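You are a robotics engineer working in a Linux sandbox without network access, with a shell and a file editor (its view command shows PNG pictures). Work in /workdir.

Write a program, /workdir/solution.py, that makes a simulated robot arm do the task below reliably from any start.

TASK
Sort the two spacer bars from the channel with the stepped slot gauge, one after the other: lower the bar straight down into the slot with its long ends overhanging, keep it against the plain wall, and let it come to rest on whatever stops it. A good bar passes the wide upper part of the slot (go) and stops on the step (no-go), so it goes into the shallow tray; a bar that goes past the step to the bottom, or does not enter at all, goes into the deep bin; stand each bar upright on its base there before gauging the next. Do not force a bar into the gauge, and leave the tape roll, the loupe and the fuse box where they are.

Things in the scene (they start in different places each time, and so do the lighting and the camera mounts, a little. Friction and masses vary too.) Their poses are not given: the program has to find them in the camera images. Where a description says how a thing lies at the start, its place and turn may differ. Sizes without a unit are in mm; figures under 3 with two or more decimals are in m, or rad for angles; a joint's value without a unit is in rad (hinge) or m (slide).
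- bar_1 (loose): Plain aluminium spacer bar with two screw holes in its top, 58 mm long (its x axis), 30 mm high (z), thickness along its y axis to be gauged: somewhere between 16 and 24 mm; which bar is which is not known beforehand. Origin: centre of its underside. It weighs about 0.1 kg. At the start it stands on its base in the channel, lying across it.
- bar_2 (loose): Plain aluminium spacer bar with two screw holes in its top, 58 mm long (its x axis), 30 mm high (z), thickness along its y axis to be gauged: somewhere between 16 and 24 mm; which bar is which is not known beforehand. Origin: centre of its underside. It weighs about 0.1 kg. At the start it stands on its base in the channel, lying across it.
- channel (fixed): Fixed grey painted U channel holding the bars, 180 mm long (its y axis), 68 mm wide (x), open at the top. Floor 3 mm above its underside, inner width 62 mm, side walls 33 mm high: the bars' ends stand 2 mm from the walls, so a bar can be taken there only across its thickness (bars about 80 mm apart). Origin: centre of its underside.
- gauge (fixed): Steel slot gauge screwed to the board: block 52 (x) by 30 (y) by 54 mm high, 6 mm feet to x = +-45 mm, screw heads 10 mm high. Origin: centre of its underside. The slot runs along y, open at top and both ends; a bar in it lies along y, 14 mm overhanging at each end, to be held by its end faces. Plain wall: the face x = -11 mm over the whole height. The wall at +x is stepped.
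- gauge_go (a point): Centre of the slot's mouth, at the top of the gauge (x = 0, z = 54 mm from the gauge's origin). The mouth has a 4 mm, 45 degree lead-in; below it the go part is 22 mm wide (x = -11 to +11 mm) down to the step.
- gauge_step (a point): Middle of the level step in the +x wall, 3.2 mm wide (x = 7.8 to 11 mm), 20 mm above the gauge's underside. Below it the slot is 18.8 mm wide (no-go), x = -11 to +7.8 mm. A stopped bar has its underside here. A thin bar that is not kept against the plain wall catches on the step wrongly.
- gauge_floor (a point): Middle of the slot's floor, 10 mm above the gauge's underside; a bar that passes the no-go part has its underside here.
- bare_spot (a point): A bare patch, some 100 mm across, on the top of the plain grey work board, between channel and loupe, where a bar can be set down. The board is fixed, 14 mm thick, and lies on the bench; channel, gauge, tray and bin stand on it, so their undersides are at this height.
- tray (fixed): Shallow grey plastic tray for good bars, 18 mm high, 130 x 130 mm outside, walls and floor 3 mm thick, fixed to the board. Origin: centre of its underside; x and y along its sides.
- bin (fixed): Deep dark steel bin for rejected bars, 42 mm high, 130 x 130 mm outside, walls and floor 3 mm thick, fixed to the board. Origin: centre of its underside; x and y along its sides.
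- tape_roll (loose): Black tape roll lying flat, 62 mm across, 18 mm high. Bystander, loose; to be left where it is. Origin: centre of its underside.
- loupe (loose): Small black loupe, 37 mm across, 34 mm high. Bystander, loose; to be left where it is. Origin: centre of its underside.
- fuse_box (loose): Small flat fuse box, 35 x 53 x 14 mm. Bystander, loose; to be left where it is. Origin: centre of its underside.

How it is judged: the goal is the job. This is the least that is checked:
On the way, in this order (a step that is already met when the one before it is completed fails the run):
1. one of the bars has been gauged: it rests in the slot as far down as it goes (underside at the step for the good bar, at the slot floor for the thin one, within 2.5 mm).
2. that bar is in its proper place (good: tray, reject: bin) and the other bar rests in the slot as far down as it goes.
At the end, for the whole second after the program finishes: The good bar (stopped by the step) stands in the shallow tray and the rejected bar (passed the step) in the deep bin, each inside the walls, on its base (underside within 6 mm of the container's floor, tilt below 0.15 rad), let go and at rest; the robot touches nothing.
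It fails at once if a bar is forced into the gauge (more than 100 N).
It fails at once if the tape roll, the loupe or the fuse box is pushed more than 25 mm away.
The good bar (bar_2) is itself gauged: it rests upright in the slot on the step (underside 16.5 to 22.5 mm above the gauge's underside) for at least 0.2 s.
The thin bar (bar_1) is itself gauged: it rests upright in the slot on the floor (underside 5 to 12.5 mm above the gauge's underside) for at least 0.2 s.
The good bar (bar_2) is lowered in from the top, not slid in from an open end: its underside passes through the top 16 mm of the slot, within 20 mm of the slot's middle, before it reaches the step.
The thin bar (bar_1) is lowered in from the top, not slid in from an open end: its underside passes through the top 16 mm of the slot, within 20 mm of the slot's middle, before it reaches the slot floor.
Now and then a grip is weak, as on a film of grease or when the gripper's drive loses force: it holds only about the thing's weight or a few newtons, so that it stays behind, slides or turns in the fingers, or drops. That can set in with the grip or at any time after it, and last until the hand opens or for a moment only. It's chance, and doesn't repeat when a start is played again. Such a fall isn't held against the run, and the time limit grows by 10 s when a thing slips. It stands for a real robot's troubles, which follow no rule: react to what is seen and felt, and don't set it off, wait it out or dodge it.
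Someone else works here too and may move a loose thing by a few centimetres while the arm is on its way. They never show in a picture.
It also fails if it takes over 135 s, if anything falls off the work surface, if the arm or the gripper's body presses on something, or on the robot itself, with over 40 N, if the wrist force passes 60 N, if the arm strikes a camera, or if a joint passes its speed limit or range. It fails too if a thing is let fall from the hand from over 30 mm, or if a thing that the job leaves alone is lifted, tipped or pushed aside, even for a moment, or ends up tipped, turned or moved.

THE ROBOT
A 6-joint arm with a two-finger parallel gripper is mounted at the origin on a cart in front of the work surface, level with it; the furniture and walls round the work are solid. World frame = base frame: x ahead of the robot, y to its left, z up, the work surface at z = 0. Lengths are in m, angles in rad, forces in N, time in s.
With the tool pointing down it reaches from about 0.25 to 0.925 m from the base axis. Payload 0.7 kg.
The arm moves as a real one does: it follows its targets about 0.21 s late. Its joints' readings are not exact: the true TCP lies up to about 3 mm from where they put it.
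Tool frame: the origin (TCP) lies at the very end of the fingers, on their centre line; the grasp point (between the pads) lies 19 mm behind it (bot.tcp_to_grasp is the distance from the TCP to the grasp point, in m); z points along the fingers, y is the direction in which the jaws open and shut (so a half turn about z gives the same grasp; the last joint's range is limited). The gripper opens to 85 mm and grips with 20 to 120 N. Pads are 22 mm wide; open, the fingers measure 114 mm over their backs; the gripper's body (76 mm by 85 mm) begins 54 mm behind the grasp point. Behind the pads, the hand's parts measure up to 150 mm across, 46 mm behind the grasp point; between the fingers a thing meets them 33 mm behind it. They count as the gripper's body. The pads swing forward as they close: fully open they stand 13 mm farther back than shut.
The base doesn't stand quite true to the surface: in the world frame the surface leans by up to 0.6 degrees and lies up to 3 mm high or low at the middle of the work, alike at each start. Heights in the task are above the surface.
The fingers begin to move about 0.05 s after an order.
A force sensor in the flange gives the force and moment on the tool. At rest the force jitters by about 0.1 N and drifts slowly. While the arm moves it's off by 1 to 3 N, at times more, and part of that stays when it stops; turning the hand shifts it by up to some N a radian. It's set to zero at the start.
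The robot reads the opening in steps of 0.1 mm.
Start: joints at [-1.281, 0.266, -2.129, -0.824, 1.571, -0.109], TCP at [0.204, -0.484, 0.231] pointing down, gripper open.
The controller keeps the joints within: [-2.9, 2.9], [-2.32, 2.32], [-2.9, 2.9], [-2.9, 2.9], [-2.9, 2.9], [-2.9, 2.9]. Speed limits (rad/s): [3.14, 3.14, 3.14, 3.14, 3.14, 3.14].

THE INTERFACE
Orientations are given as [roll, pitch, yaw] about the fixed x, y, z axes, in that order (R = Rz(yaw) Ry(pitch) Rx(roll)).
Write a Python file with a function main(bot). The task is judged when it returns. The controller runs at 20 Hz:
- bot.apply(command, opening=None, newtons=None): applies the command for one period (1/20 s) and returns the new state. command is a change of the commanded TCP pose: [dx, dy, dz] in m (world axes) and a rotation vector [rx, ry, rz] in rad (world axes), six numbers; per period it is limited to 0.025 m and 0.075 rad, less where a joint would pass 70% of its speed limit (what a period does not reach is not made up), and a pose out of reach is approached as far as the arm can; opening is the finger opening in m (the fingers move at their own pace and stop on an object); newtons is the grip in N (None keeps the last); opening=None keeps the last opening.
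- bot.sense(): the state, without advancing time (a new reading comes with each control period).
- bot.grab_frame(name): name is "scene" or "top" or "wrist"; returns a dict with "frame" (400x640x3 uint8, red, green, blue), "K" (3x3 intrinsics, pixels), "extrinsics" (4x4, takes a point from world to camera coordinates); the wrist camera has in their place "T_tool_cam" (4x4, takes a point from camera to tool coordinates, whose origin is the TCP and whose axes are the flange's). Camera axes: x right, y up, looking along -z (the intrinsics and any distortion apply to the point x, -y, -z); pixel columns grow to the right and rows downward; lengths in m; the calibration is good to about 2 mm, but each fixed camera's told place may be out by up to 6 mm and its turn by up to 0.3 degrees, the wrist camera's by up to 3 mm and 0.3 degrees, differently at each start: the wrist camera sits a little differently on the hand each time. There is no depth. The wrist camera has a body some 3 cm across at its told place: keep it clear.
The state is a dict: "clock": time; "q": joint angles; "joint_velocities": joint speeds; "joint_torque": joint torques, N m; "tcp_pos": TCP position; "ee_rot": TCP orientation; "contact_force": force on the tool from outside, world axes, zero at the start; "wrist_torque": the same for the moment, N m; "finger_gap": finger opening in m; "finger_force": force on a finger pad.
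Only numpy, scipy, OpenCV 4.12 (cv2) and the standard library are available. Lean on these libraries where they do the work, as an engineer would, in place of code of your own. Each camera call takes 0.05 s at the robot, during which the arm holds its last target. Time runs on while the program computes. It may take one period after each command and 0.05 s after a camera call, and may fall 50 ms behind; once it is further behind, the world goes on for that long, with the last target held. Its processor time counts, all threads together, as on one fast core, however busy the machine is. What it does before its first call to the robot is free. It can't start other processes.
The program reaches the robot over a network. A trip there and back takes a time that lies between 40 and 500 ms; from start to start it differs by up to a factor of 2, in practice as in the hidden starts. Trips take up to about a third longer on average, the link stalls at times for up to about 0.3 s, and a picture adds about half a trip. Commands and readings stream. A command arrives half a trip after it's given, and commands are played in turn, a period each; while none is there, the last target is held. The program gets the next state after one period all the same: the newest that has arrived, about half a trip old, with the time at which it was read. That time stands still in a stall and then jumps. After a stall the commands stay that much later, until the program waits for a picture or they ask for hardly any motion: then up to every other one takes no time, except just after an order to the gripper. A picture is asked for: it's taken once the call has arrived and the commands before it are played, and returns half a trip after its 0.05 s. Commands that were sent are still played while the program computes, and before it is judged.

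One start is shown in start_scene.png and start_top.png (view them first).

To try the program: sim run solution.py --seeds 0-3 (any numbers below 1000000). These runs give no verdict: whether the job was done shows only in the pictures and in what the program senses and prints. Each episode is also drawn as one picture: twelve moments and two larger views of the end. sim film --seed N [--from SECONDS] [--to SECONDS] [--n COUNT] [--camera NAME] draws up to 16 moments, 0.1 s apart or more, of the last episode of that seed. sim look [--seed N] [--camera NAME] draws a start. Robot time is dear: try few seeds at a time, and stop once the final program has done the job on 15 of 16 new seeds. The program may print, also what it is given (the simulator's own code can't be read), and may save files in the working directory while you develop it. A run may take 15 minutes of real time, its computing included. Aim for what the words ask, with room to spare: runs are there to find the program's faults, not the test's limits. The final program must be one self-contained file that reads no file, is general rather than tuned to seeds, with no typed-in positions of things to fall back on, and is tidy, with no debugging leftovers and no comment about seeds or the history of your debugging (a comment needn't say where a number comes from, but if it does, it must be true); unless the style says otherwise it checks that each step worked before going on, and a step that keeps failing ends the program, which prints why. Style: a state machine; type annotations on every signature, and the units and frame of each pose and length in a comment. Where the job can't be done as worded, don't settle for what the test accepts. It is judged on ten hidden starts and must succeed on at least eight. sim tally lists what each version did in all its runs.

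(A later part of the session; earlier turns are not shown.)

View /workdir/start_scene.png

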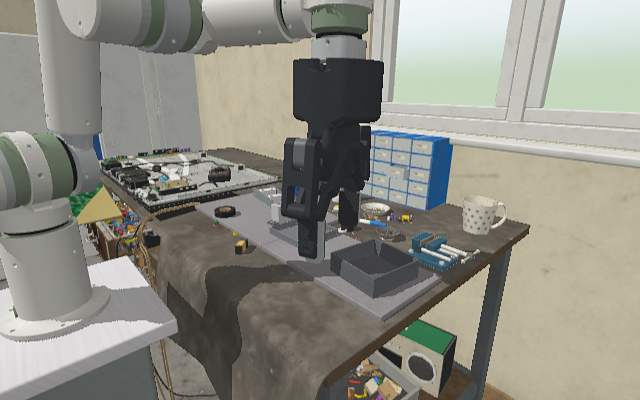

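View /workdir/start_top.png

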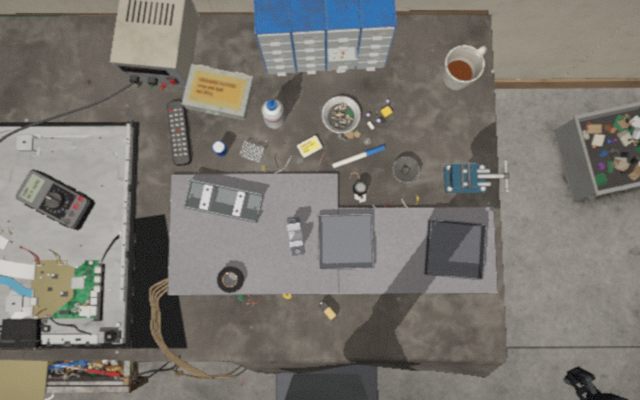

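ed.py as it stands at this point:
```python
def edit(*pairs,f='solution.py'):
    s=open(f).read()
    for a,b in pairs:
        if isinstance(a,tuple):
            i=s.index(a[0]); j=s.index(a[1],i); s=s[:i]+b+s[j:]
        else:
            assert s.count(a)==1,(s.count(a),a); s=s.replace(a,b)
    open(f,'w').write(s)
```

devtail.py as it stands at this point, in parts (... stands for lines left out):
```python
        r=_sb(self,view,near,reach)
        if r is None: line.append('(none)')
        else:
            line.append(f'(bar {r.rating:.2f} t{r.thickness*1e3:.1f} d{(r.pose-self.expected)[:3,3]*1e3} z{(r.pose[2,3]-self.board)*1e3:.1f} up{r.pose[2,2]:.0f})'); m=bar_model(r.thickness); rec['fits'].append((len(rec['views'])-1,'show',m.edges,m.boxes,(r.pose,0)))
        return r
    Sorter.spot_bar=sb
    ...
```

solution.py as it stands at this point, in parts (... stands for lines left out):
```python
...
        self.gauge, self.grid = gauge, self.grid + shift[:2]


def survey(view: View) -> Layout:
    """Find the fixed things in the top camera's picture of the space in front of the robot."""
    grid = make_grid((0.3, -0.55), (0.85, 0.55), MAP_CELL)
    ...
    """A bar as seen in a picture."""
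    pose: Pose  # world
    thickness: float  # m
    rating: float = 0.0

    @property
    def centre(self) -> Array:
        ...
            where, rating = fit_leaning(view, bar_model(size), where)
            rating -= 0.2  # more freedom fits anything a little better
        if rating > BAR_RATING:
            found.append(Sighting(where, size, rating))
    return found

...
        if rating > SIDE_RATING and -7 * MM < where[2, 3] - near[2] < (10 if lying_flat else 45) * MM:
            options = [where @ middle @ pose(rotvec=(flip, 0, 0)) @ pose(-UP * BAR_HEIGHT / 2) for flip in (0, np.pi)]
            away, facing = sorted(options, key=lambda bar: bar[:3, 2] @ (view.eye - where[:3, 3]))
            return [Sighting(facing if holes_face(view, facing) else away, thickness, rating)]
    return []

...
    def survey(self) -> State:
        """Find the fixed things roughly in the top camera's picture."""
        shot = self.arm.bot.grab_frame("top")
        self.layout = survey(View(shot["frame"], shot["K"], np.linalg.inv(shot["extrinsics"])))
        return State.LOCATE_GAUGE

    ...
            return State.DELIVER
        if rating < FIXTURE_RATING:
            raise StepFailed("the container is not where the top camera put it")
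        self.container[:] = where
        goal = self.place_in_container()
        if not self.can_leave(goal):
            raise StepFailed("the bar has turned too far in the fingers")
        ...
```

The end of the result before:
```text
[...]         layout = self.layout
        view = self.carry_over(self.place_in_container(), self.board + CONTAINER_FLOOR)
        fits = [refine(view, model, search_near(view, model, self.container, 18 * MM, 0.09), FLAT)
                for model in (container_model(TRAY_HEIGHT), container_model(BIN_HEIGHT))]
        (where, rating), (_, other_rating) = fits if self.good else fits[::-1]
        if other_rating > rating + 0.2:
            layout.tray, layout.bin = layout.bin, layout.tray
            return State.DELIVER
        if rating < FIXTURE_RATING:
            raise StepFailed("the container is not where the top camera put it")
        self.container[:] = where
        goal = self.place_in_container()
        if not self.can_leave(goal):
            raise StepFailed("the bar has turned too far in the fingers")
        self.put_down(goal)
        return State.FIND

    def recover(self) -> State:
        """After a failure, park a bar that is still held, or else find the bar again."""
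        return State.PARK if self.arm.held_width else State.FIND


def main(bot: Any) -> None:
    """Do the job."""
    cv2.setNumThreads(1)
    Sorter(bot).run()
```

```bash
cd /workdir; python3 - <<'E'
from ed import edit
edit(
("    rating: float = 0.0\n",""),
("Sighting(where, size, rating)","Sighting(where, size)"),
("else away, thickness, rating)]","else away, thickness)]"),
("def survey(view: View)","def survey_board(view: View)"),
("self.layout = survey(View","self.layout = survey_board(View"),
("        self.container[:] = where\n","        layout.tray, layout.bin = (where, layout.bin) if self.good else (layout.tray, where)\n"),
)
edit(("{r.rating:.2f}","{view.rate(bar_model(r.thickness),r.pose):.2f}"),f='devtail.py')
E
sed -n 316,720p solution.py; cat solution.py devtail.py > dev.py
```

```bash
cd /workdir; sim run dev.py --seeds 0,100-106
```

```text
    plan = cv2.GaussianBlur(view.plan(grid, base + points[:, 2].mean()), (0, 0), 0.6)
    slope = (cv2.Sobel(plan, cv2.CV_32F, 0, 1) + 1j * cv2.Sobel(plan, cv2.CV_32F, 1, 0)) / 8
    doubled = (slope ** 2).sum(axis=2)  # squaring doubles the angle, so dark-light equals light-dark
    doubled = ndimage.gaussian_filter(doubled, 0.8)
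    doubled /= np.abs(doubled) + 15  # a faint edge counts nearly as much as a hard one
    parts = [part.astype(np.float32) for part in (doubled.real, doubled.imag)]
    radius = int(np.linalg.norm(points[:, :2], axis=1).max() / cell) + 2
    scores = []
    for yaw in yaws:
        cells = (points[:, 0] + 1j * points[:, 1]) * np.exp(1j * yaw) / cell + radius * (1 + 1j)
        kernel = np.zeros((2 * radius + 1,) * 2, np.complex64)
        np.add.at(kernel, (np.rint(cells.real).astype(int), np.rint(cells.imag).astype(int)),
                  -((directions[:, 0] + 1j * directions[:, 1]) * np.exp(1j * yaw)) ** 2)
        scores.append(sum(cv2.filter2D(part, -1, weights.copy(), borderType=cv2.BORDER_CONSTANT)
                          for part, weights in zip(parts, (kernel.real, kernel.imag))))
    return best_peaks(scores, grid, base, yaws, count, allowed)


def search_gauge(plan: Array, grid: Array, yaws: Array, allowed: Array) -> list[Pose]:
    """Likely poses (world) of the gauge in a plan: a light block between two dark feet, on the light board."""
    grey, cell = plan.mean(axis=2), grid[1, 0, 0] - grid[0, 0, 0]
    window = make_grid((-20 * cell, -20 * cell), (20.5 * cell, 20.5 * cell), cell)
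    scores = []
    for yaw in yaws:
        def mean(x: float, half_x: float) -> Array:
            mask = footprint(window, level((0, 0, 0), yaw) @ pose((x * MM, 0, 0)), half_x * MM, 14 * MM)
            return cv2.filter2D(grey, -1, (mask / mask.sum()).astype(np.float32))

        block = mean(0, 25)
        scores.append(np.minimum(*(np.minimum(block, mean(54 * side, 5)) - mean(37 * side, 8) for side in (-1, 1))))
    return best_peaks(scores, grid, BOARD_TOP, yaws, 5, allowed)


def search_tape(plan: Array, grid: Array, allowed: Array) -> Pose:
    """The pose (world) of the tape roll in a plan: a black ring with lighter board in and round it."""
    radius = np.linalg.norm(make_grid((-60 * MM, -60 * MM), (61 * MM, 61 * MM), MAP_CELL), axis=2) / MM
    core, ring, outside = (cv2.filter2D(plan.mean(axis=2), -1, (mask / mask.sum()).astype(np.float32))
                           for mask in (radius < 14, abs(radius - 25) < 4, abs(radius - 42) < 6))
    return best_peaks([np.minimum(core, outside) / ring], grid, BOARD_TOP, np.zeros(1), 1, allowed)[0]


def search_near(view: View, model: Model, guess: Pose, reach: float, turn: float) -> Pose:
    """The best pose (world) within reach (m) sideways and turn (rad) of a guess."""
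    shifts = np.arange(-reach, reach + 1e-9, 2 * MM)
    offsets = np.array([(x, y, 0) for x in shifts for y in shifts])
    poses = np.repeat([guess @ level((0, 0, 0), yaw) for yaw in np.linspace(-turn, turn, 7)], len(offsets), axis=0)
    poses[:, :3, 3] += np.tile(offsets, (7, 1))
    return poses[np.argmax(view.scorer(model, guess, 2.0)(poses))]


def refine(view: View, model: Model, guess: Pose, axes: Sequence[int],
           blurs: Sequence[float] = (1.8, 1.0)) -> tuple[Pose, float]:
    """Fit a pose (world) and rate it. axes picks from the model's x, y, z and the turns about them."""
    best = guess
    steps = MM * np.eye(3)
    sight = transform(np.linalg.inv(guess), view.eye) - UP * 25 * MM
    steps[2] = 3 * MM * sight / np.linalg.norm(sight)  # height is sought along the line of sight
    for blur in blurs:
        start, score = best, view.scorer(model, best, blur)

        def moved(values: Array) -> Pose:
            change = np.zeros(6)
            change[list(axes)] = values
            return start @ pose(change[:3] @ steps, change[3:] * 0.03)

        def cost(values: Array) -> float:
            return -float(score(moved(values)[None])[0])

        result = minimize(cost, np.zeros(len(axes)), method="Nelder-Mead",
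                          options={"initial_simplex": blur * np.eye(len(axes) + 1, len(axes), -1),
                                   "xatol": 0.05 * blur ** 2, "fatol": 1e-3, "maxfev": 60 * len(axes)})
        best = moved(result.x)
    return best, -float(result.fun)


def best_fit(view: View, model: Model, guesses: Sequence[Pose], axes: Sequence[int]) -> tuple[Pose, float]:
    """The best of the fits from several guesses (world poses), and its rating."""
    return max((refine(view, model, guess, axes, (1.0,)) for guess in guesses), key=lambda fit: fit[1])


def step_contrast(view: View, gauge: Pose) -> float:
    """How much lighter the step is than the wall below it, in a view of the +x wall of a gauge pose (world).

    It is above 1 if the step is there, and below 1 if that is the plain wall with the floor in front of it.
    """
    step, below = (view.brightness(gauge, [(x, y, z) for y in range(-12, 13)]) for x, z in ((9.4, 20), (7.8, 15)))
    return step / below


def footprint(grid: Array, where: Pose, half_x: float, half_y: float) -> Array:
    """Mask of the grid cells within a rectangle (half sides in m) round a pose (world)."""
    local = (grid - where[:2, 3]) @ where[:2, :2]
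    return (np.abs(local) < (half_x, half_y)).all(axis=-1)


def distance_to(cells: Array) -> Array:
    """Distance (m) from each cell of the map to the nearest marked one."""
    return ndimage.distance_transform_edt(~cells) * MAP_CELL


@dataclass
class Layout:
    """Poses (world) of the things on the board, and a map of it."""
    channel: Pose
    gauge: Pose
    tray: Pose
    bin: Pose
    tape: Pose
    grid: Array  # world x, y of the map's cells (m)
    bare: Array  # cells where the board is bare
    off_board: Array  # distance (m) from each cell to the board

    def off_board_at(self, points: Array) -> Array:
        """Distance (m) from points (m, world x and y) to the board."""
        cells = np.moveaxis((points - self.grid[0, 0]) / MAP_CELL, -1, 0)
        return ndimage.map_coordinates(self.off_board, cells, order=1, cval=1.0)

    def correct(self, gauge: Pose) -> None:
        """Take a better pose (world) of the gauge, and shift the rest by the top camera's error that it shows."""
        shift = gauge[:3, 3] - self.gauge[:3, 3]
        self.channel, self.tray, self.bin, self.tape = (
            shifted(where, shift) for where in (self.channel, self.tray, self.bin, self.tape))
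        self.gauge, self.grid = gauge, self.grid + shift[:2]


def survey_board(view: View) -> Layout:
    """Find the fixed things in the top camera's picture of the space in front of the robot."""
    grid = make_grid((0.3, -0.55), (0.85, 0.55), MAP_CELL)
    plan = cv2.GaussianBlur(view.plan(grid, BOARD_TOP), (0, 0), 0.8)
    half_turn = np.radians(np.arange(-90, 90, 4))

    outline = Model().rectangle(33, 90, 33)
    for y in (-40, 40):  # the bars stand about here, which tells the channel from other oblongs
        outline.loop([(-29, y - 10, 33), (29, y - 10, 33), (29, y + 10, 33), (-29, y + 10, 33)])
    channel, _ = best_fit(view, channel_model(), search_outline(view, outline, grid, BOARD_TOP, half_turn, 1), FLAT)

    ring = footprint(grid, channel, 60 * MM, 115 * MM) & ~footprint(grid, channel, 42 * MM, 98 * MM)
    colour = np.median(plan[ring], axis=0)
    alike = (np.abs(plan / colour - 1) < 0.12).all(axis=2)
    patches, _ = ndimage.label(ndimage.binary_opening(alike, iterations=2))
    bare = patches == np.bincount(patches[ring & (patches > 0)]).argmax()

    free = ~footprint(grid, channel, 80 * MM, 130 * MM)
    squares = search_outline(view, Model().rectangle(64, 64, 25), grid, BOARD_TOP, half_turn[11:34], 30, free)
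    squares = [squares[0]] + [square for square in squares if apart(square, squares[0]) > 0.12][:1]
    if len(squares) < 2:
        raise StepFailed("the top camera does not show both the tray and the bin")
    dark, light = sorted(squares, key=lambda s: np.percentile(plan[footprint(grid, s, 0.05, 0.05)], 75))
    tray, _ = refine(view, container_model(TRAY_HEIGHT), light, FLAT, (1.0,))
    deep_bin, _ = refine(view, container_model(BIN_HEIGHT), dark, FLAT, (1.0,))

    fixed = footprint(grid, channel, 55 * MM, 110 * MM)
    for container in (tray, deep_bin):
        fixed |= footprint(grid, container, 85 * MM, 85 * MM)
    hull = cv2.convexHull(cv2.findNonZero((bare | fixed).astype(np.uint8)))
    free = ndimage.binary_erosion(cv2.fillConvexPoly(np.zeros(bare.shape, np.uint8), hull, 1), iterations=8) & ~fixed
    gauge, _ = best_fit(view, gauge_model(), search_gauge(plan, grid, half_turn[::2], free), FLAT)

    fixed |= footprint(grid, gauge, 55 * MM, 25 * MM)
    tape = search_tape(plan, grid, free & ~fixed)
    board = ndimage.binary_fill_holes(bare | fixed | footprint(grid, tape, 31 * MM, 31 * MM))
    return Layout(channel, gauge, tray, deep_bin, tape, grid, bare, distance_to(board))


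# ---------------------------------------------------------------- finding bars

@dataclass
class Sighting:
    """A bar as seen in a picture."""
    pose: Pose  # world
    thickness: float  # m

    @property
    def centre(self) -> Array:
        """Middle of the bar (m, world)."""
        return transform(self.pose, UP * BAR_HEIGHT / 2)


def hole_pairs(view: View, grid: Array, base: float) -> Iterator[Pose]:
    """Poses (world) of upright bars that would explain two dark dots; base (m) is their likely level."""
    grey = np.log(view.plan(grid, base + BAR_HEIGHT).mean(axis=2) + 20)
    grey = cv2.GaussianBlur(grey, (0, 0), 1.0)
    ring = cv2.circle(np.zeros((13, 13), np.uint8), (6, 6), 5, 1)
    contrast = cv2.erode(grey, ring) - grey  # high only where it is darker than everywhere on a ring round it
    labels, count = ndimage.label(contrast > 0.25)
    dots = [np.append(grid[labels == label].mean(axis=0), base + BAR_HEIGHT) for label in range(1, count + 1)
            if contrast[labels == label].max() > HOLE_CONTRAST]
    for a, b in itertools.combinations(dots, 2):
        top = view.eye + ((a + b) / 2 - view.eye) * HOLE_PITCH / np.linalg.norm(b - a)
        if -18 * MM < top[2] - a[2] < 62 * MM:
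            yield level(top - UP * BAR_HEIGHT, np.arctan2(*(b - a)[1::-1]))


def fit_leaning(view: View, model: Model, guess: Pose) -> tuple[Pose, float]:
    """Fit the pose (world) of a block that may lean on something, and rate it."""
    top = pose(UP * model.boxes[0][1][2] * MM)
    turns = 0.25 * np.r_[np.eye(2, 3), -np.eye(2, 3)]
    return best_fit(view, model, [guess @ top @ pose(rotvec=turn) @ np.linalg.inv(top) for turn in turns], range(6))


def find_upright_bars(view: View, near: Array, reach: float, thickness: float | None) -> list[Sighting]:
    """Upright bars within reach (m) of the point near (m, world), which is at their likely underside."""
    grid = make_grid(near[:2] - reach - 25 * MM, near[:2] + reach + 25 * MM, MM)
    sizes = [thickness] if thickness else np.arange(16, 24.1, 1) * MM
    holes, typical = holes_model(), bar_model(np.mean(sizes))
    guesses = sorted(hole_pairs(view, grid, near[2]), key=lambda guess: -view.rate(typical, guess, 1.8))
    found = []
    for guess in guesses[:4]:
        where, _ = refine(view, holes, guess, FLAT_AND_HEIGHT)
        size = max(sizes, key=lambda size: view.rate(bar_model(size), where))
        where, rating = refine(view, bar_model(size), where, FLAT_AND_HEIGHT, (1.0,))
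        if rating < BAR_RATING and not found:
            where, rating = fit_leaning(view, bar_model(size), where)
            rating -= 0.2  # more freedom fits anything a little better
        if rating > BAR_RATING:
            found.append(Sighting(where, size))
    return found


def holes_face(view: View, bar: Pose) -> bool:
    """Whether dark screw holes show where a bar at this pose (world) would have them."""
    hole, beside = (view.brightness(bar, [(-x, 0, 30), (x, 0, 30)]) for x in (18, 10))
    return hole < 0.72 * beside


def weakest_side(view: View, block: Model, where: Pose, blur: float) -> float:
    """Edge strength of the faintest side of a block's top face at a pose (world)."""
    sides = Model().rectangle(*block.boxes[0][1]).edges
    points = np.array([np.linspace(start, end, 18)[1:-1] for start, end in sides]) * MM
    directions = np.array([[(end - start) / np.linalg.norm(end - start)] for start, end in sides])
    strengths = view.edge_strength(transform(where, points), directions @ where[:3, :3].T, blur)
    return float(np.percentile(strengths, 40, axis=1).min())


def find_fallen_bars(view: View, near: Array, reach: float, thickness: float,
                     allowed: Callable[[Array], Array]) -> list[Sighting]:
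    """At most one bar, found by its outline alone, within reach (m) of near (m, world, on the board).

    allowed says at which points (m, world x and y) it may be.
    """
    grid = make_grid(near[:2] - reach - 35 * MM, near[:2] + reach + 35 * MM, 2 * MM)
    too_dark = 0.22 * np.percentile(view.image[::4, ::4], 90)  # for aluminium, even in shadow
    fits = []
    for turn in ((np.pi / 2, 0, 0), (0, np.pi / 2, 0), (0, 0, 0)):  # on a side, on an end, on its base or top
        x, y, z = np.abs(pose(rotvec=turn)[:3, :3]) @ bar_sizes(thickness) / MM
        block = block_model(x, y, z)
        guesses = search_outline(view, Model().rectangle(x / 2, y / 2, z), grid, near[2],
                                 np.radians(np.arange(0, 180, 6)), 15, allowed(grid))
        for guess in sorted(guesses, key=lambda guess: -weakest_side(view, block, guess, 2.5))[:3]:
            where, _ = refine(view, block, guess, FLAT_AND_HEIGHT)
            if view.brightness(where, [(along * x, 0, z) for along in (-0.3, 0, 0.3)]) > too_dark:
                fits.append((weakest_side(view, block, where, 1.0), where, block, pose(UP * z * MM / 2, turn)))

    fits.sort(key=lambda fit: -fit[0])
    for lying_flat, (rating, where, block, middle) in [(True, fit) for fit in fits] + [(False, fit) for fit in fits[:3]]:
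        if not lying_flat:
            where, _ = fit_leaning(view, block, where)
            rating = weakest_side(view, block, where, 1.0) / 2
        if rating > SIDE_RATING and -7 * MM < where[2, 3] - near[2] < (10 if lying_flat else 45) * MM:
            options = [where @ middle @ pose(rotvec=(flip, 0, 0)) @ pose(-UP * BAR_HEIGHT / 2) for flip in (0, np.pi)]
            away, facing = sorted(options, key=lambda bar: bar[:3, 2] @ (view.eye - where[:3, 3]))
            return [Sighting(facing if holes_face(view, facing) else away, thickness)]
    return []


def find_in_hand(view: View, tool: Pose, hold: Pose, thickness: float) -> Pose | None:
    """The bar's pose in the tool frame, allowing for a slide or a turn from hold; None if it is not seen."""
    model, unmoved = bar_model(thickness), tool @ hold
    axes = (*SHIFT, 3 + int(np.abs(hold[1, :3]).argmax()))  # it can turn only about the jaws

    def merit(fit: tuple[Pose, float]) -> float:
        """A fit's rating, less a charge for how far it would have the bar move."""
        change = difference(unmoved, fit[0])
        return fit[1] - 12 * np.linalg.norm(change[:3]) - 0.4 * np.sqrt(np.linalg.norm(change[3:]))

    pads = pose((0, 0, -10 * MM))
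    slides = [pose((x * MM, 0, z * MM)) for x in range(-9, 10, 3) for z in range(-9, 16, 3)]
    fits = []
    for turns, free in (([0.0], SHIFT), (np.arange(-0.96, 1, 0.08), axes)):
        swings = [pads @ pose(rotvec=(0, turn, 0)) @ np.linalg.inv(pads) @ hold for turn in turns]
        poses = np.array([tool @ slide @ swing for slide in slides for swing in swings])
        guesses = poses[np.argsort(-view.scorer(model, unmoved, 2.5)(poses))[:2]]
        fits += [refine(view, model, guess, free) for guess in (unmoved, *guesses)]
    where, rating = max(fits, key=merit)
    return np.linalg.inv(tool) @ where if rating > HELD_RATING else None


# ---------------------------------------------------------------- the arm

def setback(opening: float) -> float:
    """How far (m) the fingertips stand behind the TCP at an opening (m)."""
    return 13 * MM * (opening / FULL_OPENING) ** 2.3


class Arm:
    """Smooth and guarded motions, the gripper and the cameras."""

    def __init__(self, bot: Any) -> None:
        self.bot = bot
        self.state = bot.sense()
        self.target = self.tool  # where the commands so far will bring the tool (world)
        self.opening = FULL_OPENING  # ordered finger opening (m)
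        self.held_width: float | None = None  # finger gap (m) while a bar is held
        self.grip_faltered = False  # the pad force has sagged since the last picture
        self.force_zero = np.zeros(3)

    @property
    def tool(self) -> Pose:
        """The tool's last reported pose (world)."""
        return pose(self.state["tcp_pos"], Rotation.from_euler("xyz", self.state["ee_rot"]).as_rotvec())

    @property
    def force(self) -> Array:
        """Force on the tool (N, world axes) since the last zeroing."""
        return np.asarray(self.state["contact_force"]) - self.force_zero

    def step(self, target: Pose) -> None:
        """Command a tool pose (world) for one period, and watch the grip."""
        self.state = self.bot.apply(difference(self.target, target), self.opening, GRIP_FORCE)
        self.target = target
        self.grip_faltered |= self.state["finger_force"] < 0.6 * GRIP_FORCE
        if self.held_width and self.state["finger_gap"] < self.held_width - 6 * MM:
            self.opening, self.held_width = self.held_width + RELEASE_PLAY, None
            raise BarLost("the bar slipped out of the fingers")

    def wait(self, seconds: float) -> None:
        """Hold the target."""
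        for _ in range(round(seconds / PERIOD)):
            self.step(self.target)

    def move(self, *waypoints: Pose, guarded: bool = False) -> None:
        """Move through tool poses (world), rounding the corners; if guarded, back off from a bump."""
        speed = CARRY_SPEED if self.held_width else TRAVEL_SPEED
        rates, here = [], self.target
        for there in waypoints:
            change = difference(here, there)
            seconds = max(np.linalg.norm(change[:3]) / speed, np.linalg.norm(change[3:]) / TURN_SPEED,
                          abs(change[2]) / CLIMB_SPEED)
            count = int(seconds / PERIOD) + 1
            rates += [change / count] * count
            here = there
        for rate in signal.convolve(rates, np.array([[1], [2], [3], [3], [2], [1]]) / 12):
            self.step(shifted(turned(self.target, rate[3:]), rate[:3]))
            if guarded and np.linalg.norm(self.force) > BUMP_FORCE:
                self.step(shifted(self.target, np.clip(self.tool[:3, 3] - self.target[:3, 3], -0.014, 0.014)))
                raise StepFailed("the hand met something on its way")
        self.step(here)

    def picture(self, settle: float = 0.35) -> View:
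        """A wrist picture with the arm at rest."""
        self.wait(settle)
        for _ in range(4):
            shot = self.bot.grab_frame("wrist")
            self.state = self.bot.sense()
            if np.abs(self.state["joint_velocities"]).max() < 0.04:
                break
        return View(shot["frame"], shot["K"], self.tool @ shot["T_tool_cam"])

    def take_stock(self) -> None:
        """At rest and touching nothing: zero the force and take up the servo's standing error."""
        self.force_zero = np.array(self.state["contact_force"])
        self.target = self.tool
        self.grip_faltered = False

    def wait_for_fingers(self, reached: Callable[[float], bool]) -> float:
        """Wait until the finger gap (m) is steady at a value that is accepted; return the gap."""
        gaps: dict[float, float] = {}
        for _ in range(round(2 / PERIOD)):
            self.step(self.target)
            gaps[self.state["clock"]] = self.state["finger_gap"]
            recent = list(gaps.values())[-3:]
            if len(recent) == 3 and np.ptp(recent) < 0.4 * MM and reached(recent[-1]):
                break
        return float(self.state["finger_gap"])

    def grip(self, width: float) -> float:
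        """Close on something about width (m) wide and return the finger gap (m)."""
        before, self.opening = self.opening, 0.0
        gap = self.wait_for_fingers(lambda gap: gap < before - 2.5 * MM)
        if abs(gap - width) > 3 * MM:
            self.opening = before
            self.wait(0.4)
            raise StepFailed(f"the fingers closed to {gap / MM:.1f} mm instead of {width / MM:.1f} mm")
        self.held_width = gap
        return gap

    def release(self) -> None:
        """Let go of the bar, opening only a little."""
        width, self.held_width = self.held_width, None
        self.opening = width + RELEASE_PLAY
        if self.wait_for_fingers(lambda gap: gap > width + RELEASE_PLAY / 2) < width + RELEASE_PLAY / 2:
            raise StepFailed("the fingers did not open")

    def lower(self, stops: Sequence[float], press: Array | None = None, end: float | None = None,
              speed: float = CLIMB_SPEED, zone: float = CREEP_ZONE) -> bool:
        """Go down until something stops the load (True) or the TCP is at height end (False).

        stops are the TCP heights (m) at which contact may come; the arm creeps within zone (m) of each, and
        elsewhere goes at speed (m/s). end (m) defaults to just below the last stop. press is a direction
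        (world) in which to keep a light force meanwhile.
        """
        end = min(stops) - zone - OVERTRAVEL if end is None else end
        idle, rate = 0.0, 0.0
        while idle < 1.2:
            aim, seen = self.target[2, 3], self.state["tcp_pos"][2]
```

```text
seed 0: ran (95.2 s, 2.94 s of it while the program computed)
  peaks (forces smoothed over 0.04 s; joint_speed as a share of its limit): {'wrist_N': 29.27, 'joint_speed': 0.38}
  printed:
    The bar (20.5 mm) is on the step: good.
    The bar (17.2 mm) passed the step: reject.
    Both bars are gauged and sorted.
    survey@0.0 locate_gauge@1.5 [0.94 [466.   86.3  15.1] 11.7] [1.37 [463.1  80.4  15.1] 11.9] [0.96 [463.5  82.4  15.1] 12.6] (step 0.89) (step 1.18) next_bar@9.6
    find@9.6 (bar 1.44 t20.0 d[3.8 2.3 0.3] z3.3 up1) take@11.5 (gap 19.8 F27) park@13.5 (hand 1.06 d[-2.   0.2  2.2] -0.0) (low True [-0.])
    find@20.9 (bar 1.70 t20.5 d[-2.6 -4.3  0.6] z0.6 up1) take@24.5 (gap 57.4 F30)
    insert@26.6 (hand 1.18 d[1.3 0.3 0.9] -0.0) (low False [-9.6]) (wall True 1.1) (low True [ 0.6 10.6]) read@38.0 (bar 0.94 t20.5 d[ 1.2 -0.1  0.4] z21.1 up1) retake@39.2 (gap 57.4 F27)
    deliver@39.9 (hand 1.25 d[-0.1 -0.   1.1] 2.3) [0.70 [ 493.9 -119.8   15.1] -6.7] [0.69 [ 494.6 -111.8   15.1] -6.6] (low True [2.2])
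    find@47.0 (bar 1.70 t20.5 d[ 1.9 -1.2  3.4] z6.4 up1) next_bar@49.4
    find@49.4 (bar 1.33 t17.0 d[-1.   2.1 -2.3] z2.3 up1) take@52.0 (gap 16.5 F28) park@54.1 (hand 1.03 d[-1.2  0.3  0.9] 0.0) (low True [0.8])
    find@61.5 (bar 1.71 t17.2 d[-0.7 -4.3  2. ] z2.0 up1) take@65.1 (gap 57.2 F29)
    insert@67.3 (hand 1.19 d[-0.2  0.3  2.6] 0.0) (low False [-9.5]) (wall True 1.7) (low True [-9.4  0.6]) read@80.9 (bar 0.99 t17.2 d[2.  0.2 1.1] z11.7 up1) retake@82.0 (gap 57.4 F27)
    deliver@82.7 (hand 1.58 d[-0.4 -0.   1. ] 0.0) [0.92 [ 465.3 -300.7   15.1] 1.2] [0.84 [ 464.3 -295.5   15.1] 1.3] (low True [3.4])
    find@91.2 (bar 2.06 t17.2 d[ 0.9 -0.8  4.3] z7.3 up1) next_bar@93.6 end 93.5833
    data/r019_220.pkl
seed 100: ran (30.93 s, 2.47 s of it while the program computed)
  peaks (forces smoothed over 0.04 s; joint_speed as a share of its limit): {'wrist_N': 1.37, 'joint_speed': 0.38}
  printed:
    LOCATE_GAUGE failed: the gauge is not where the top camera put it.
    LOCATE_GAUGE failed: the gauge is not where the top camera put it.
    LOCATE_GAUGE failed: the gauge is not where the top camera put it.
    LOCATE_GAUGE failed: the gauge is not where the top camera put it.
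    Stopped: LOCATE_GAUGE was tried too often; last trouble: the gauge is not where the top camera put it.
    survey@0.0 locate_gauge@1.4 [0.27 [608.4 -90.   12.2] 4.3] [0.21 [600.8 -87.2  12.2] 2.8] [0.26 [610.7 -84.8  12.2] 4.7] (step 0.97) (step 1.25) locate_gauge@8.7 [0.26 [605.3 -93.   17.5] -1.7] [0.28 [601.4 -81.8  17.5] 3.1] [0.27 [611.6 -83.5  17.5] 1.9] (step 0.97) (step 1.20) locate_gauge@15.6 [0.26 [566.6 -89.   10.1] -3.8] [0.18 [563.  -77.2  10.1] -1.5] [0.10 [563.4 -80.4  10.1] -1.6] (step 0.97) (step 1.02) locate_gauge@22.4 [0.28 [606.  -91.1  17.2] 3.6] [0.27 [ 602.7 -100.5   17.2] 3.8] [0.22 [611.5 -84.   17.2] 1.9] (step 0.99) (step 1.27) end 29.4583
    data/r016_128.pkl
seed 101: ran (89.21 s, 3.1 s of it while the program computed)
  peaks (forces smoothed over 0.04 s; joint_speed as a share of its limit): {'wrist_N': 19.56, 'joint_speed': 0.45}
  printed:
    The bar (20.3 mm) is on the step: good.
    The bar (17.2 mm) passed the step: reject.
    Both bars are gauged and sorted.
    survey@0.0 locate_gauge@1.4 [1.45 [507.3  75.6  15.3] -4.4] [1.43 [503.3  71.   15.3] -3.9] [1.40 [504.1  72.5  15.3] -3.6] (step 0.62) (step 3.36) next_bar@8.8
    find@8.8 (bar 1.44 t20.0 d[-0.8  4.9  0. ] z3.0 up1) take@10.7 (gap 19.7 F27) park@12.7 (hand 1.18 d[-0.7 -0.4  0.8] -0.0) (low True [1.1])
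    find@19.5 (bar 1.92 t20.4 d[-1.8  2.7  0.7] z0.7 up1) take@22.9 (gap 57.4 F30)
    insert@24.9 (hand 1.36 d[ 0.4 -0.5  1.6] -0.0) (low False [-9.4]) (wall True 1.2) (low True [ 0.5 10.5]) read@35.4 (bar 0.92 t20.4 d[ 1.  -0.3  1.5] z22.0 up1) retake@36.4 (gap 57.4 F27)
    deliver@37.0 (hand 1.22 d[-0.8 -0.3  2.2] 0.0) [0.95 [528.2 -44.8  15.3] 0.0] [0.52 [544.8 -38.7  15.3] -0.1] (low True [1.7])
    find@43.5 (bar 1.90 t20.4 d[ 2.6 -0.6  2. ] z5.0 up1) next_bar@45.6
    find@45.6 (bar 1.49 t17.0 d[-0.4  0.2 -1.4] z2.8 up1) take@47.9 (gap 16.5 F28) park@50.0 (hand 1.10 d[-1.  -0.5  1.9] 0.0) (low True [0.2])
    find@57.1 (bar 1.89 t17.2 d[-1.4  3.5  0.9] z0.9 up1) take@60.5 (gap 57.2 F29)
    insert@62.6 (hand 1.35 d[-0.3 -0.5  2.3] 0.0) (low False [-9.5]) (wall True 1.9) (low True [-10.  -0.]) read@75.4 (bar 1.03 t17.2 d[1.1 0.1 0.5] z10.5 up1) retake@76.4 (gap 57.4 F28)
    deliver@77.0 (hand 1.63 d[0.1 0.1 0. ] 0.0) [0.94 [ 488.6 -322.8   15.3] 4.3] [1.04 [ 487.4 -314.9   15.3] 4.6] (low True [3.3])
    find@85.2 (bar 1.84 t17.2 d[ 1.3 -1.1  4.3] z7.3 up1) next_bar@87.6 end 87.6167
    data/r017_737.pkl
seed 102: ran (87.46 s, 3.02 s of it while the program computed)
  peaks (forces smoothed over 0.04 s; joint_speed as a share of its limit): {'wrist_N': 17.62, 'joint_speed': 0.4}
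  printed:
    The bar (20.5 mm) is on the step: good.
    The bar (17.2 mm) passed the step: reject.
    Both bars are gauged and sorted.
    survey@0.0 locate_gauge@1.2 [0.98 [514.7  65.6  12.7] 14.1] [1.35 [513.4  64.7  12.7] 14.1] [1.30 [513.8  66.4  12.7] 13.9] (step 0.60) (step 1.16) next_bar@8.5
    find@8.5 (bar 1.67 t20.0 d[ 5.2  3.6 -0.6] z2.4 up1) take@10.1 (gap 19.8 F27) park@12.1 (hand 1.14 d[-0.7 -1.1  1. ] 0.0) (low True [-0.2])
    find@18.6 (bar 1.63 t20.5 d[-1.1 -0.4  0.1] z0.1 up1) take@21.8 (gap 57.4 F30)
    insert@23.8 (hand 1.56 d[-0.3 -1.2  2.2] 0.0) (low True [-1.]) (low False [-9.3]) (wall True 1.0) (low True [-1.1  8.9]) read@35.7 (bar 1.25 t20.5 d[1.4 0.1 1.3] z20.3 up1) retake@36.5 (gap 57.5 F28)
    deliver@37.0 (hand 1.55 d[ 0.1 -0.1  2. ] 2.7) [0.88 [ 465.7 -298.4   12.7] 5.5] [0.61 [ 470.  -289.5   12.7] 5.5] (low True [1.9])
    find@45.0 (bar 1.57 t20.5 d[ 1.4 -1.1  3.1] z6.1 up1) next_bar@46.9
    find@46.9 (bar 1.56 t16.0 d[-0.5  1.2 -0.4] z2.0 up1) take@49.8 (gap 16.5 F29) park@51.7 (hand 1.08 d[-0.7 -1.2  2. ] -0.0) (low True [-0.8])
    find@58.5 (bar 1.55 t17.2 d[-1.  -0.7 -0.1] z-0.1 up1) take@61.8 (gap 57.4 F29)
    insert@63.7 (hand 1.57 d[-0.5 -1.3  1.9] 0.0) (low False [-9.5]) (wall True 1.9) (low True [-10.8  -0.8]) read@75.9 (bar 1.24 t17.2 d[-0.1 -0.3  0.1] z9.3 up1) retake@76.7 (gap 57.4 F28)
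    deliver@77.3 (hand 1.93 d[0.7 0.1 0.5] 0.0) [0.83 [470.9 -87.3  12.7] 3.0] [1.14 [469.8 -81.1  12.7] 3.1] (low True [0.8])
    find@83.8 (bar 2.25 t17.2 d[ 0.9 -1.2  1.7] z4.7 up1) next_bar@85.9 end 85.9083
    data/r018_369.pkl
seed 103: ran (91.68 s, 2.96 s of it while the program computed)
  peaks (forces smoothed over 0.04 s; joint_speed as a share of its limit): {'wrist_N': 17.71, 'joint_speed': 0.45}
  printed:
    The bar (17.2 mm) passed the step: reject.
    The bar (20.5 mm) is on the step: good.
    Both bars are gauged and sorted.
    survey@0.0 locate_gauge@1.4 [1.22 [493.7  97.3  15.1] -9.0] [1.40 [491.4  91.8  15.1] -8.4] [1.16 [492.3  93.3  15.1] -8.7] (step 0.64) (step 3.01) next_bar@9.0
    find@9.0 (bar 1.25 t16.0 d[0.9 3.  0.7] z3.7 up1) take@10.7 (gap 16.5 F29) park@12.7 (hand 1.09 d[-1.5  0.7  1.9] 0.0) (low True [0.6])
    find@19.8 (bar 1.33 t17.2 d[-2.5  2.3  0.2] z0.2 up1) take@23.2 (gap 57.4 F29)
    insert@25.3 (hand 1.39 d[0.  0.6 1.7] -0.0) (low False [-9.6]) (wall True 1.8) (low True [-10.6  -0.6]) read@38.0 (bar 1.00 t17.2 d[ 0.2  0.2 -0.6] z8.9 up1) retake@38.9 (gap 57.4 F28)
    deliver@39.6 (hand 1.56 d[ 0.3  0.  -0.2] 0.0) [0.92 [461.4 -71.6  15.1] -4.3] [1.00 [460.9 -65.5  15.1] -4.4] (low True [0.3])
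    find@46.8 (bar 1.69 t17.2 d[ 0.3 -0.4  2.4] z5.4 up1) next_bar@49.0
    find@49.0 (bar 1.39 t19.0 d[-0.3 -0.2 -1.5] z1.6 up1) take@51.3 (gap 19.8 F28) park@53.3 (hand 1.07 d[-1.8  0.7  1.2] -0.0) (low True [-0.4])
    find@60.6 (bar 1.32 t20.5 d[-2.5  2.2  0. ] z0.0 up1) take@64.0 (gap 57.4 F30)
    insert@66.0 (hand 1.34 d[-0.1  0.6  2.2] -0.0) (low True [-1.1]) (low False [-9.6]) (wall True 0.9) (low True [-1.1  8.9]) read@78.7 (bar 0.88 t20.5 d[ 1.1 -0.   1.9] z20.8 up1) retake@79.6 (gap 57.4 F27)
    deliver@80.2 (hand 1.23 d[-0.4  0.   1.1] -0.0) [0.92 [ 461.4 -286.5   15.1] -4.4] [0.55 [ 462.  -277.8   15.1] -4.4] (low True [3.5])
    find@88.0 (bar 1.53 t20.5 d[ 1.8 -1.4  2.8] z5.8 up1) next_bar@90.1 end 90.0667
    data/r020_146.pkl
seed 104: ran (94.07 s, 2.99 s of it while the program computed)
  peaks (forces smoothed over 0.04 s; joint_speed as a share of its limit): {'wrist_N': 18.94, 'joint_speed': 0.39}
  printed:
    The bar (20.3 mm) is on the step: good.
    INSERT failed: the bar slipped out of the fingers.
    The bar (17.2 mm) passed the step: reject.
    Both bars are gauged and sorted.
    survey@0.0 locate_gauge@1.3 [1.18 [482.8  50.8  16.2] -5.4] [1.13 [478.5  47.8  16.2] -4.0] [1.02 [479.6  49.5  16.2] -4.8] (step 0.88) (step 1.20) next_bar@8.5
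    find@8.5 (bar 1.58 t20.0 d[14.8 89.6 -0.1] z2.9 up1)
    find@10.3 (bar 1.37 t19.0 d[-0.1 -0.2 -0.1] z2.8 up1) take@11.7 (gap 19.7 F29) park@13.6 (hand 0.97 d[-1.1 -1.4  2.9] -0.0) (low True [-0.5])
    find@20.5 (bar 1.64 t20.4 d[-4.1 -0.2 -0.1] z-0.1 up1) take@23.8 (gap 57.4 F29)
    insert@25.8 (hand 1.17 d[-0.  -1.5  2.1] 0.0) (low True [-1.]) (low True [-1.1]) (low False [-9.4]) (wall True 0.5) (low True [-1.  9.]) read@39.4 (bar 1.10 t20.4 d[ 1.5 -0.2  1.6] z20.6 up1) retake@40.2 (gap 57.4 F27)
    deliver@40.8 (hand 1.32 d[-0.3 -0.1  2.3] 2.6) [0.89 [522.2 -75.7  16.2] 0.5] [0.62 [522.  -67.3  16.2] 0.6] (low True [0.2])
    find@47.0 (bar 1.72 t20.4 d[ 1.5 -1.9  1.7] z4.7 up1) next_bar@49.0
    find@49.0 (bar 1.33 t17.0 d[ 0.2  1.4 -1.3] z0.9 up1) take@51.0 (gap 16.5 F28) park@52.9 (hand 0.93 d[-0.7 -1.5  0.4] 0.0) (low True [-0.8])
    find@59.9 (bar 1.63 t17.2 d[-4.4 -0.3  0. ] z0.0 up1) take@63.2 (gap 57.2 F29)
    insert@65.1 recover@65.9
    find@65.9 (bar 1.72 t17.2 d[-0.9  4.6 -0.1] z-0.1 up1) take@67.1 (gap 57.2 F30)
    insert@69.0 (hand 1.14 d[-0.5 -1.6  3.1] -0.0) (low False [-9.7]) (wall True 2.6) (low True [-11.4  -1.4]) read@81.5 (bar 1.07 t17.2 d[ 1.3 -0.1  1.4] z10.0 up1) retake@82.3 (gap 57.4 F28)
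    deliver@82.9 (hand 1.60 d[-1.2  0.1  5.1] 0.0) [0.96 [ 515.9 -281.2   16.2] 6.1] [1.05 [ 514.2 -275.    16.2] 6.2] (low True [1.4])
    find@90.6 (bar 1.82 t17.2 d[ 1.  -1.6  2.5] z5.5 up1) next_bar@92.5 end 92.5083
    data/r023_701.pkl
seed 105: ran (87.59 s, 2.95 s of it while the program computed)
  peaks (forces smoothed over 0.04 s; joint_speed as a share of its limit): {'wrist_N': 42.84, 'joint_speed': 0.38}
  printed:
    The bar (20.3 mm) is on the step: good.
    The bar (17.2 mm) passed the step: reject.
    Both bars are gauged and sorted.
    survey@0.0 locate_gauge@1.3 [1.27 [499.   44.7  15.4] -1.8] [1.46 [499.7  40.   15.4] -1.6] [1.09 [500.1  40.8  15.4] -1.5] (step 0.72) (step 3.95) next_bar@8.7
    find@8.7 (bar 1.28 t18.0 d[ 0.7  3.  -0.5] z2.5 up1) take@10.4 (gap 19.7 F28) park@12.5 (hand 0.96 d[-1.5  1.8  2.7] 0.0) (low True [-1.1])
    find@20.0 (bar 1.78 t20.4 d[ 1.  -3.4  0.6] z0.6 up1) take@23.3 (gap 57.4 F30)
    insert@25.2 (hand 1.31 d[0.2 1.8 2.2] 0.0) (low False [-9.6]) (wall True 1.7) (low True [-0.1  9.9]) read@35.5 (bar 0.83 t20.4 d[ 1.1 -0.3  1.7] z21.5 up1) retake@36.3 (gap 57.6 F33)
    deliver@36.9 (hand 0.91 d[-1.2 -0.   2.9] -0.0) [0.94 [ 504.6 -284.9   15.4] 3.1] [0.70 [ 503.4 -276.2   15.4] 3.2] (low True [3.4])
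    find@44.1 (bar 1.75 t20.4 d[ 1.8 -0.5  3. ] z6.0 up1) next_bar@46.2
    find@46.2 (bar 1.33 t16.0 d[-0.1 -0.2 -1.3] z0.6 up1) take@49.1 (gap 16.5 F29) park@50.9 (hand 0.95 d[-1.1  1.7  0.9] -0.0) (low True [-0.8])
    find@58.4 (bar 1.77 t17.2 d[ 1.3 -3.4  0.5] z0.5 up1) take@61.6 (gap 57.4 F29)
    insert@63.7 (hand 1.32 d[-0.4  1.8  2.3] 0.0) (low False [-9.6]) (wall True 1.5) (low True [-10.5  -0.5]) read@76.0 (bar 1.00 t17.2 d[ 0.3  0.  -0.1] z9.3 up1) retake@76.9 (gap 57.4 F29)
    deliver@77.5 (hand 1.44 d[ 0.8 -3.9 -0.5] -0.0) [0.79 [540.7 -76.2  15.4] -2.2] [1.36 [539.9 -69.8  15.4] -2.0] (low True [1.])
    find@84.0 (bar 1.77 t17.2 d[ 1.4 -0.   1.9] z4.9 up1) next_bar@86.0 end 86.0333
    data/r021_69.pkl
seed 106: ran (91.51 s, 3.08 s of it while the program computed)
  peaks (forces smoothed over 0.04 s; joint_speed as a share of its limit): {'wrist_N': 21.49, 'joint_speed': 0.38}
  printed:
    The bar (17.2 mm) passed the step: reject.
    The bar (20.5 mm) is on the step: good.
    Both bars are gauged and sorted.
    survey@0.0 locate_gauge@1.6 [1.06 [488.3 110.2  15.7] 6.7] [1.26 [485.3 105.5  15.7] 6.9] [1.22 [486.9 107.3  15.7] 7.6] (step 0.76) (step 1.47) next_bar@9.2
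    find@9.2 (bar 1.31 t16.0 d[-2.7  7.2  0.1] z3.1 up1) take@10.8 (gap 16.5 F29) park@12.9 (hand 1.13 d[-1.4 -0.3  1.3] 0.0) (low True [0.5])
    find@20.1 (bar 1.63 t17.2 d[-0.3 -1.8  0.5] z0.5 up1) take@23.6 (gap 57.4 F29)
    insert@25.6 (hand 1.76 d[-0.4 -0.3  1.6] 0.0) (low False [-9.3]) (wall True 1.6) (low True [-10.2  -0.2]) read@38.8 (bar 1.32 t17.2 d[ 0.6  0.2 -0.5] z9.3 up1) retake@39.7 (gap 57.4 F28)
    deliver@40.3 (hand 1.68 d[ 0.3  0.2 -0.2] 0.0) [0.74 [505.7 -60.2  15.7] -6.2] [1.01 [505.8 -53.5  15.7] -6.2] (low True [0.8])
    find@47.4 (bar 1.97 t17.2 d[ 2.  -1.1  2.6] z5.6 up1) next_bar@49.6
    find@49.6 (bar 1.49 t19.0 d[-1.1  0.4 -3. ] z0.7 up1) take@51.9 (gap 19.8 F28) park@53.9 (hand 1.16 d[-0.9 -0.4 -0.4] 0.0) (low True [0.4])
    find@61.4 (bar 1.60 t20.5 d[-0.4 -1.4 -0. ] z-0.0 up1) take@64.9 (gap 57.4 F30)
    insert@66.9 (hand 1.79 d[ 0.1 -0.4  0.8] -0.0) (low False [-9.6]) (wall True 1.0) (low True [ 0.1 10.1]) read@77.8 (bar 1.43 t20.5 d[-0.3  0.  -1.1] z19.0 up1) retake@78.8 (gap 57.4 F27)
    deliver@79.5 (hand 1.42 d[ 1.3  0.1 -0.1] 2.4) [0.81 [ 522.4 -263.    15.7] -6.7] [0.45 [ 521.9 -270.    15.7] -6.9] (low True [2.3])
    find@87.7 (bar 1.16 t20.5 d[ 1.  -1.5  3. ] z6.0 up1) next_bar@89.9 end 89.9167
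    data/r022_285.pkl
seed 0 drawn, picture: /workdir/pics/film_29_0.png
seed 100 drawn, picture: /workdir/pics/film_29_100.png
seed 101 drawn, picture: /workdir/pics/film_29_101.png
seed 102 drawn, picture: /workdir/pics/film_29_102.png
seed 103 drawn, picture: /workdir/pics/film_29_103.png
seed 104 drawn, picture: /workdir/pics/film_29_104.png
seed 105 drawn, picture: /workdir/pics/film_29_105.png
seed 106 drawn, picture: /workdir/pics/film_29_106.png
8 run
```

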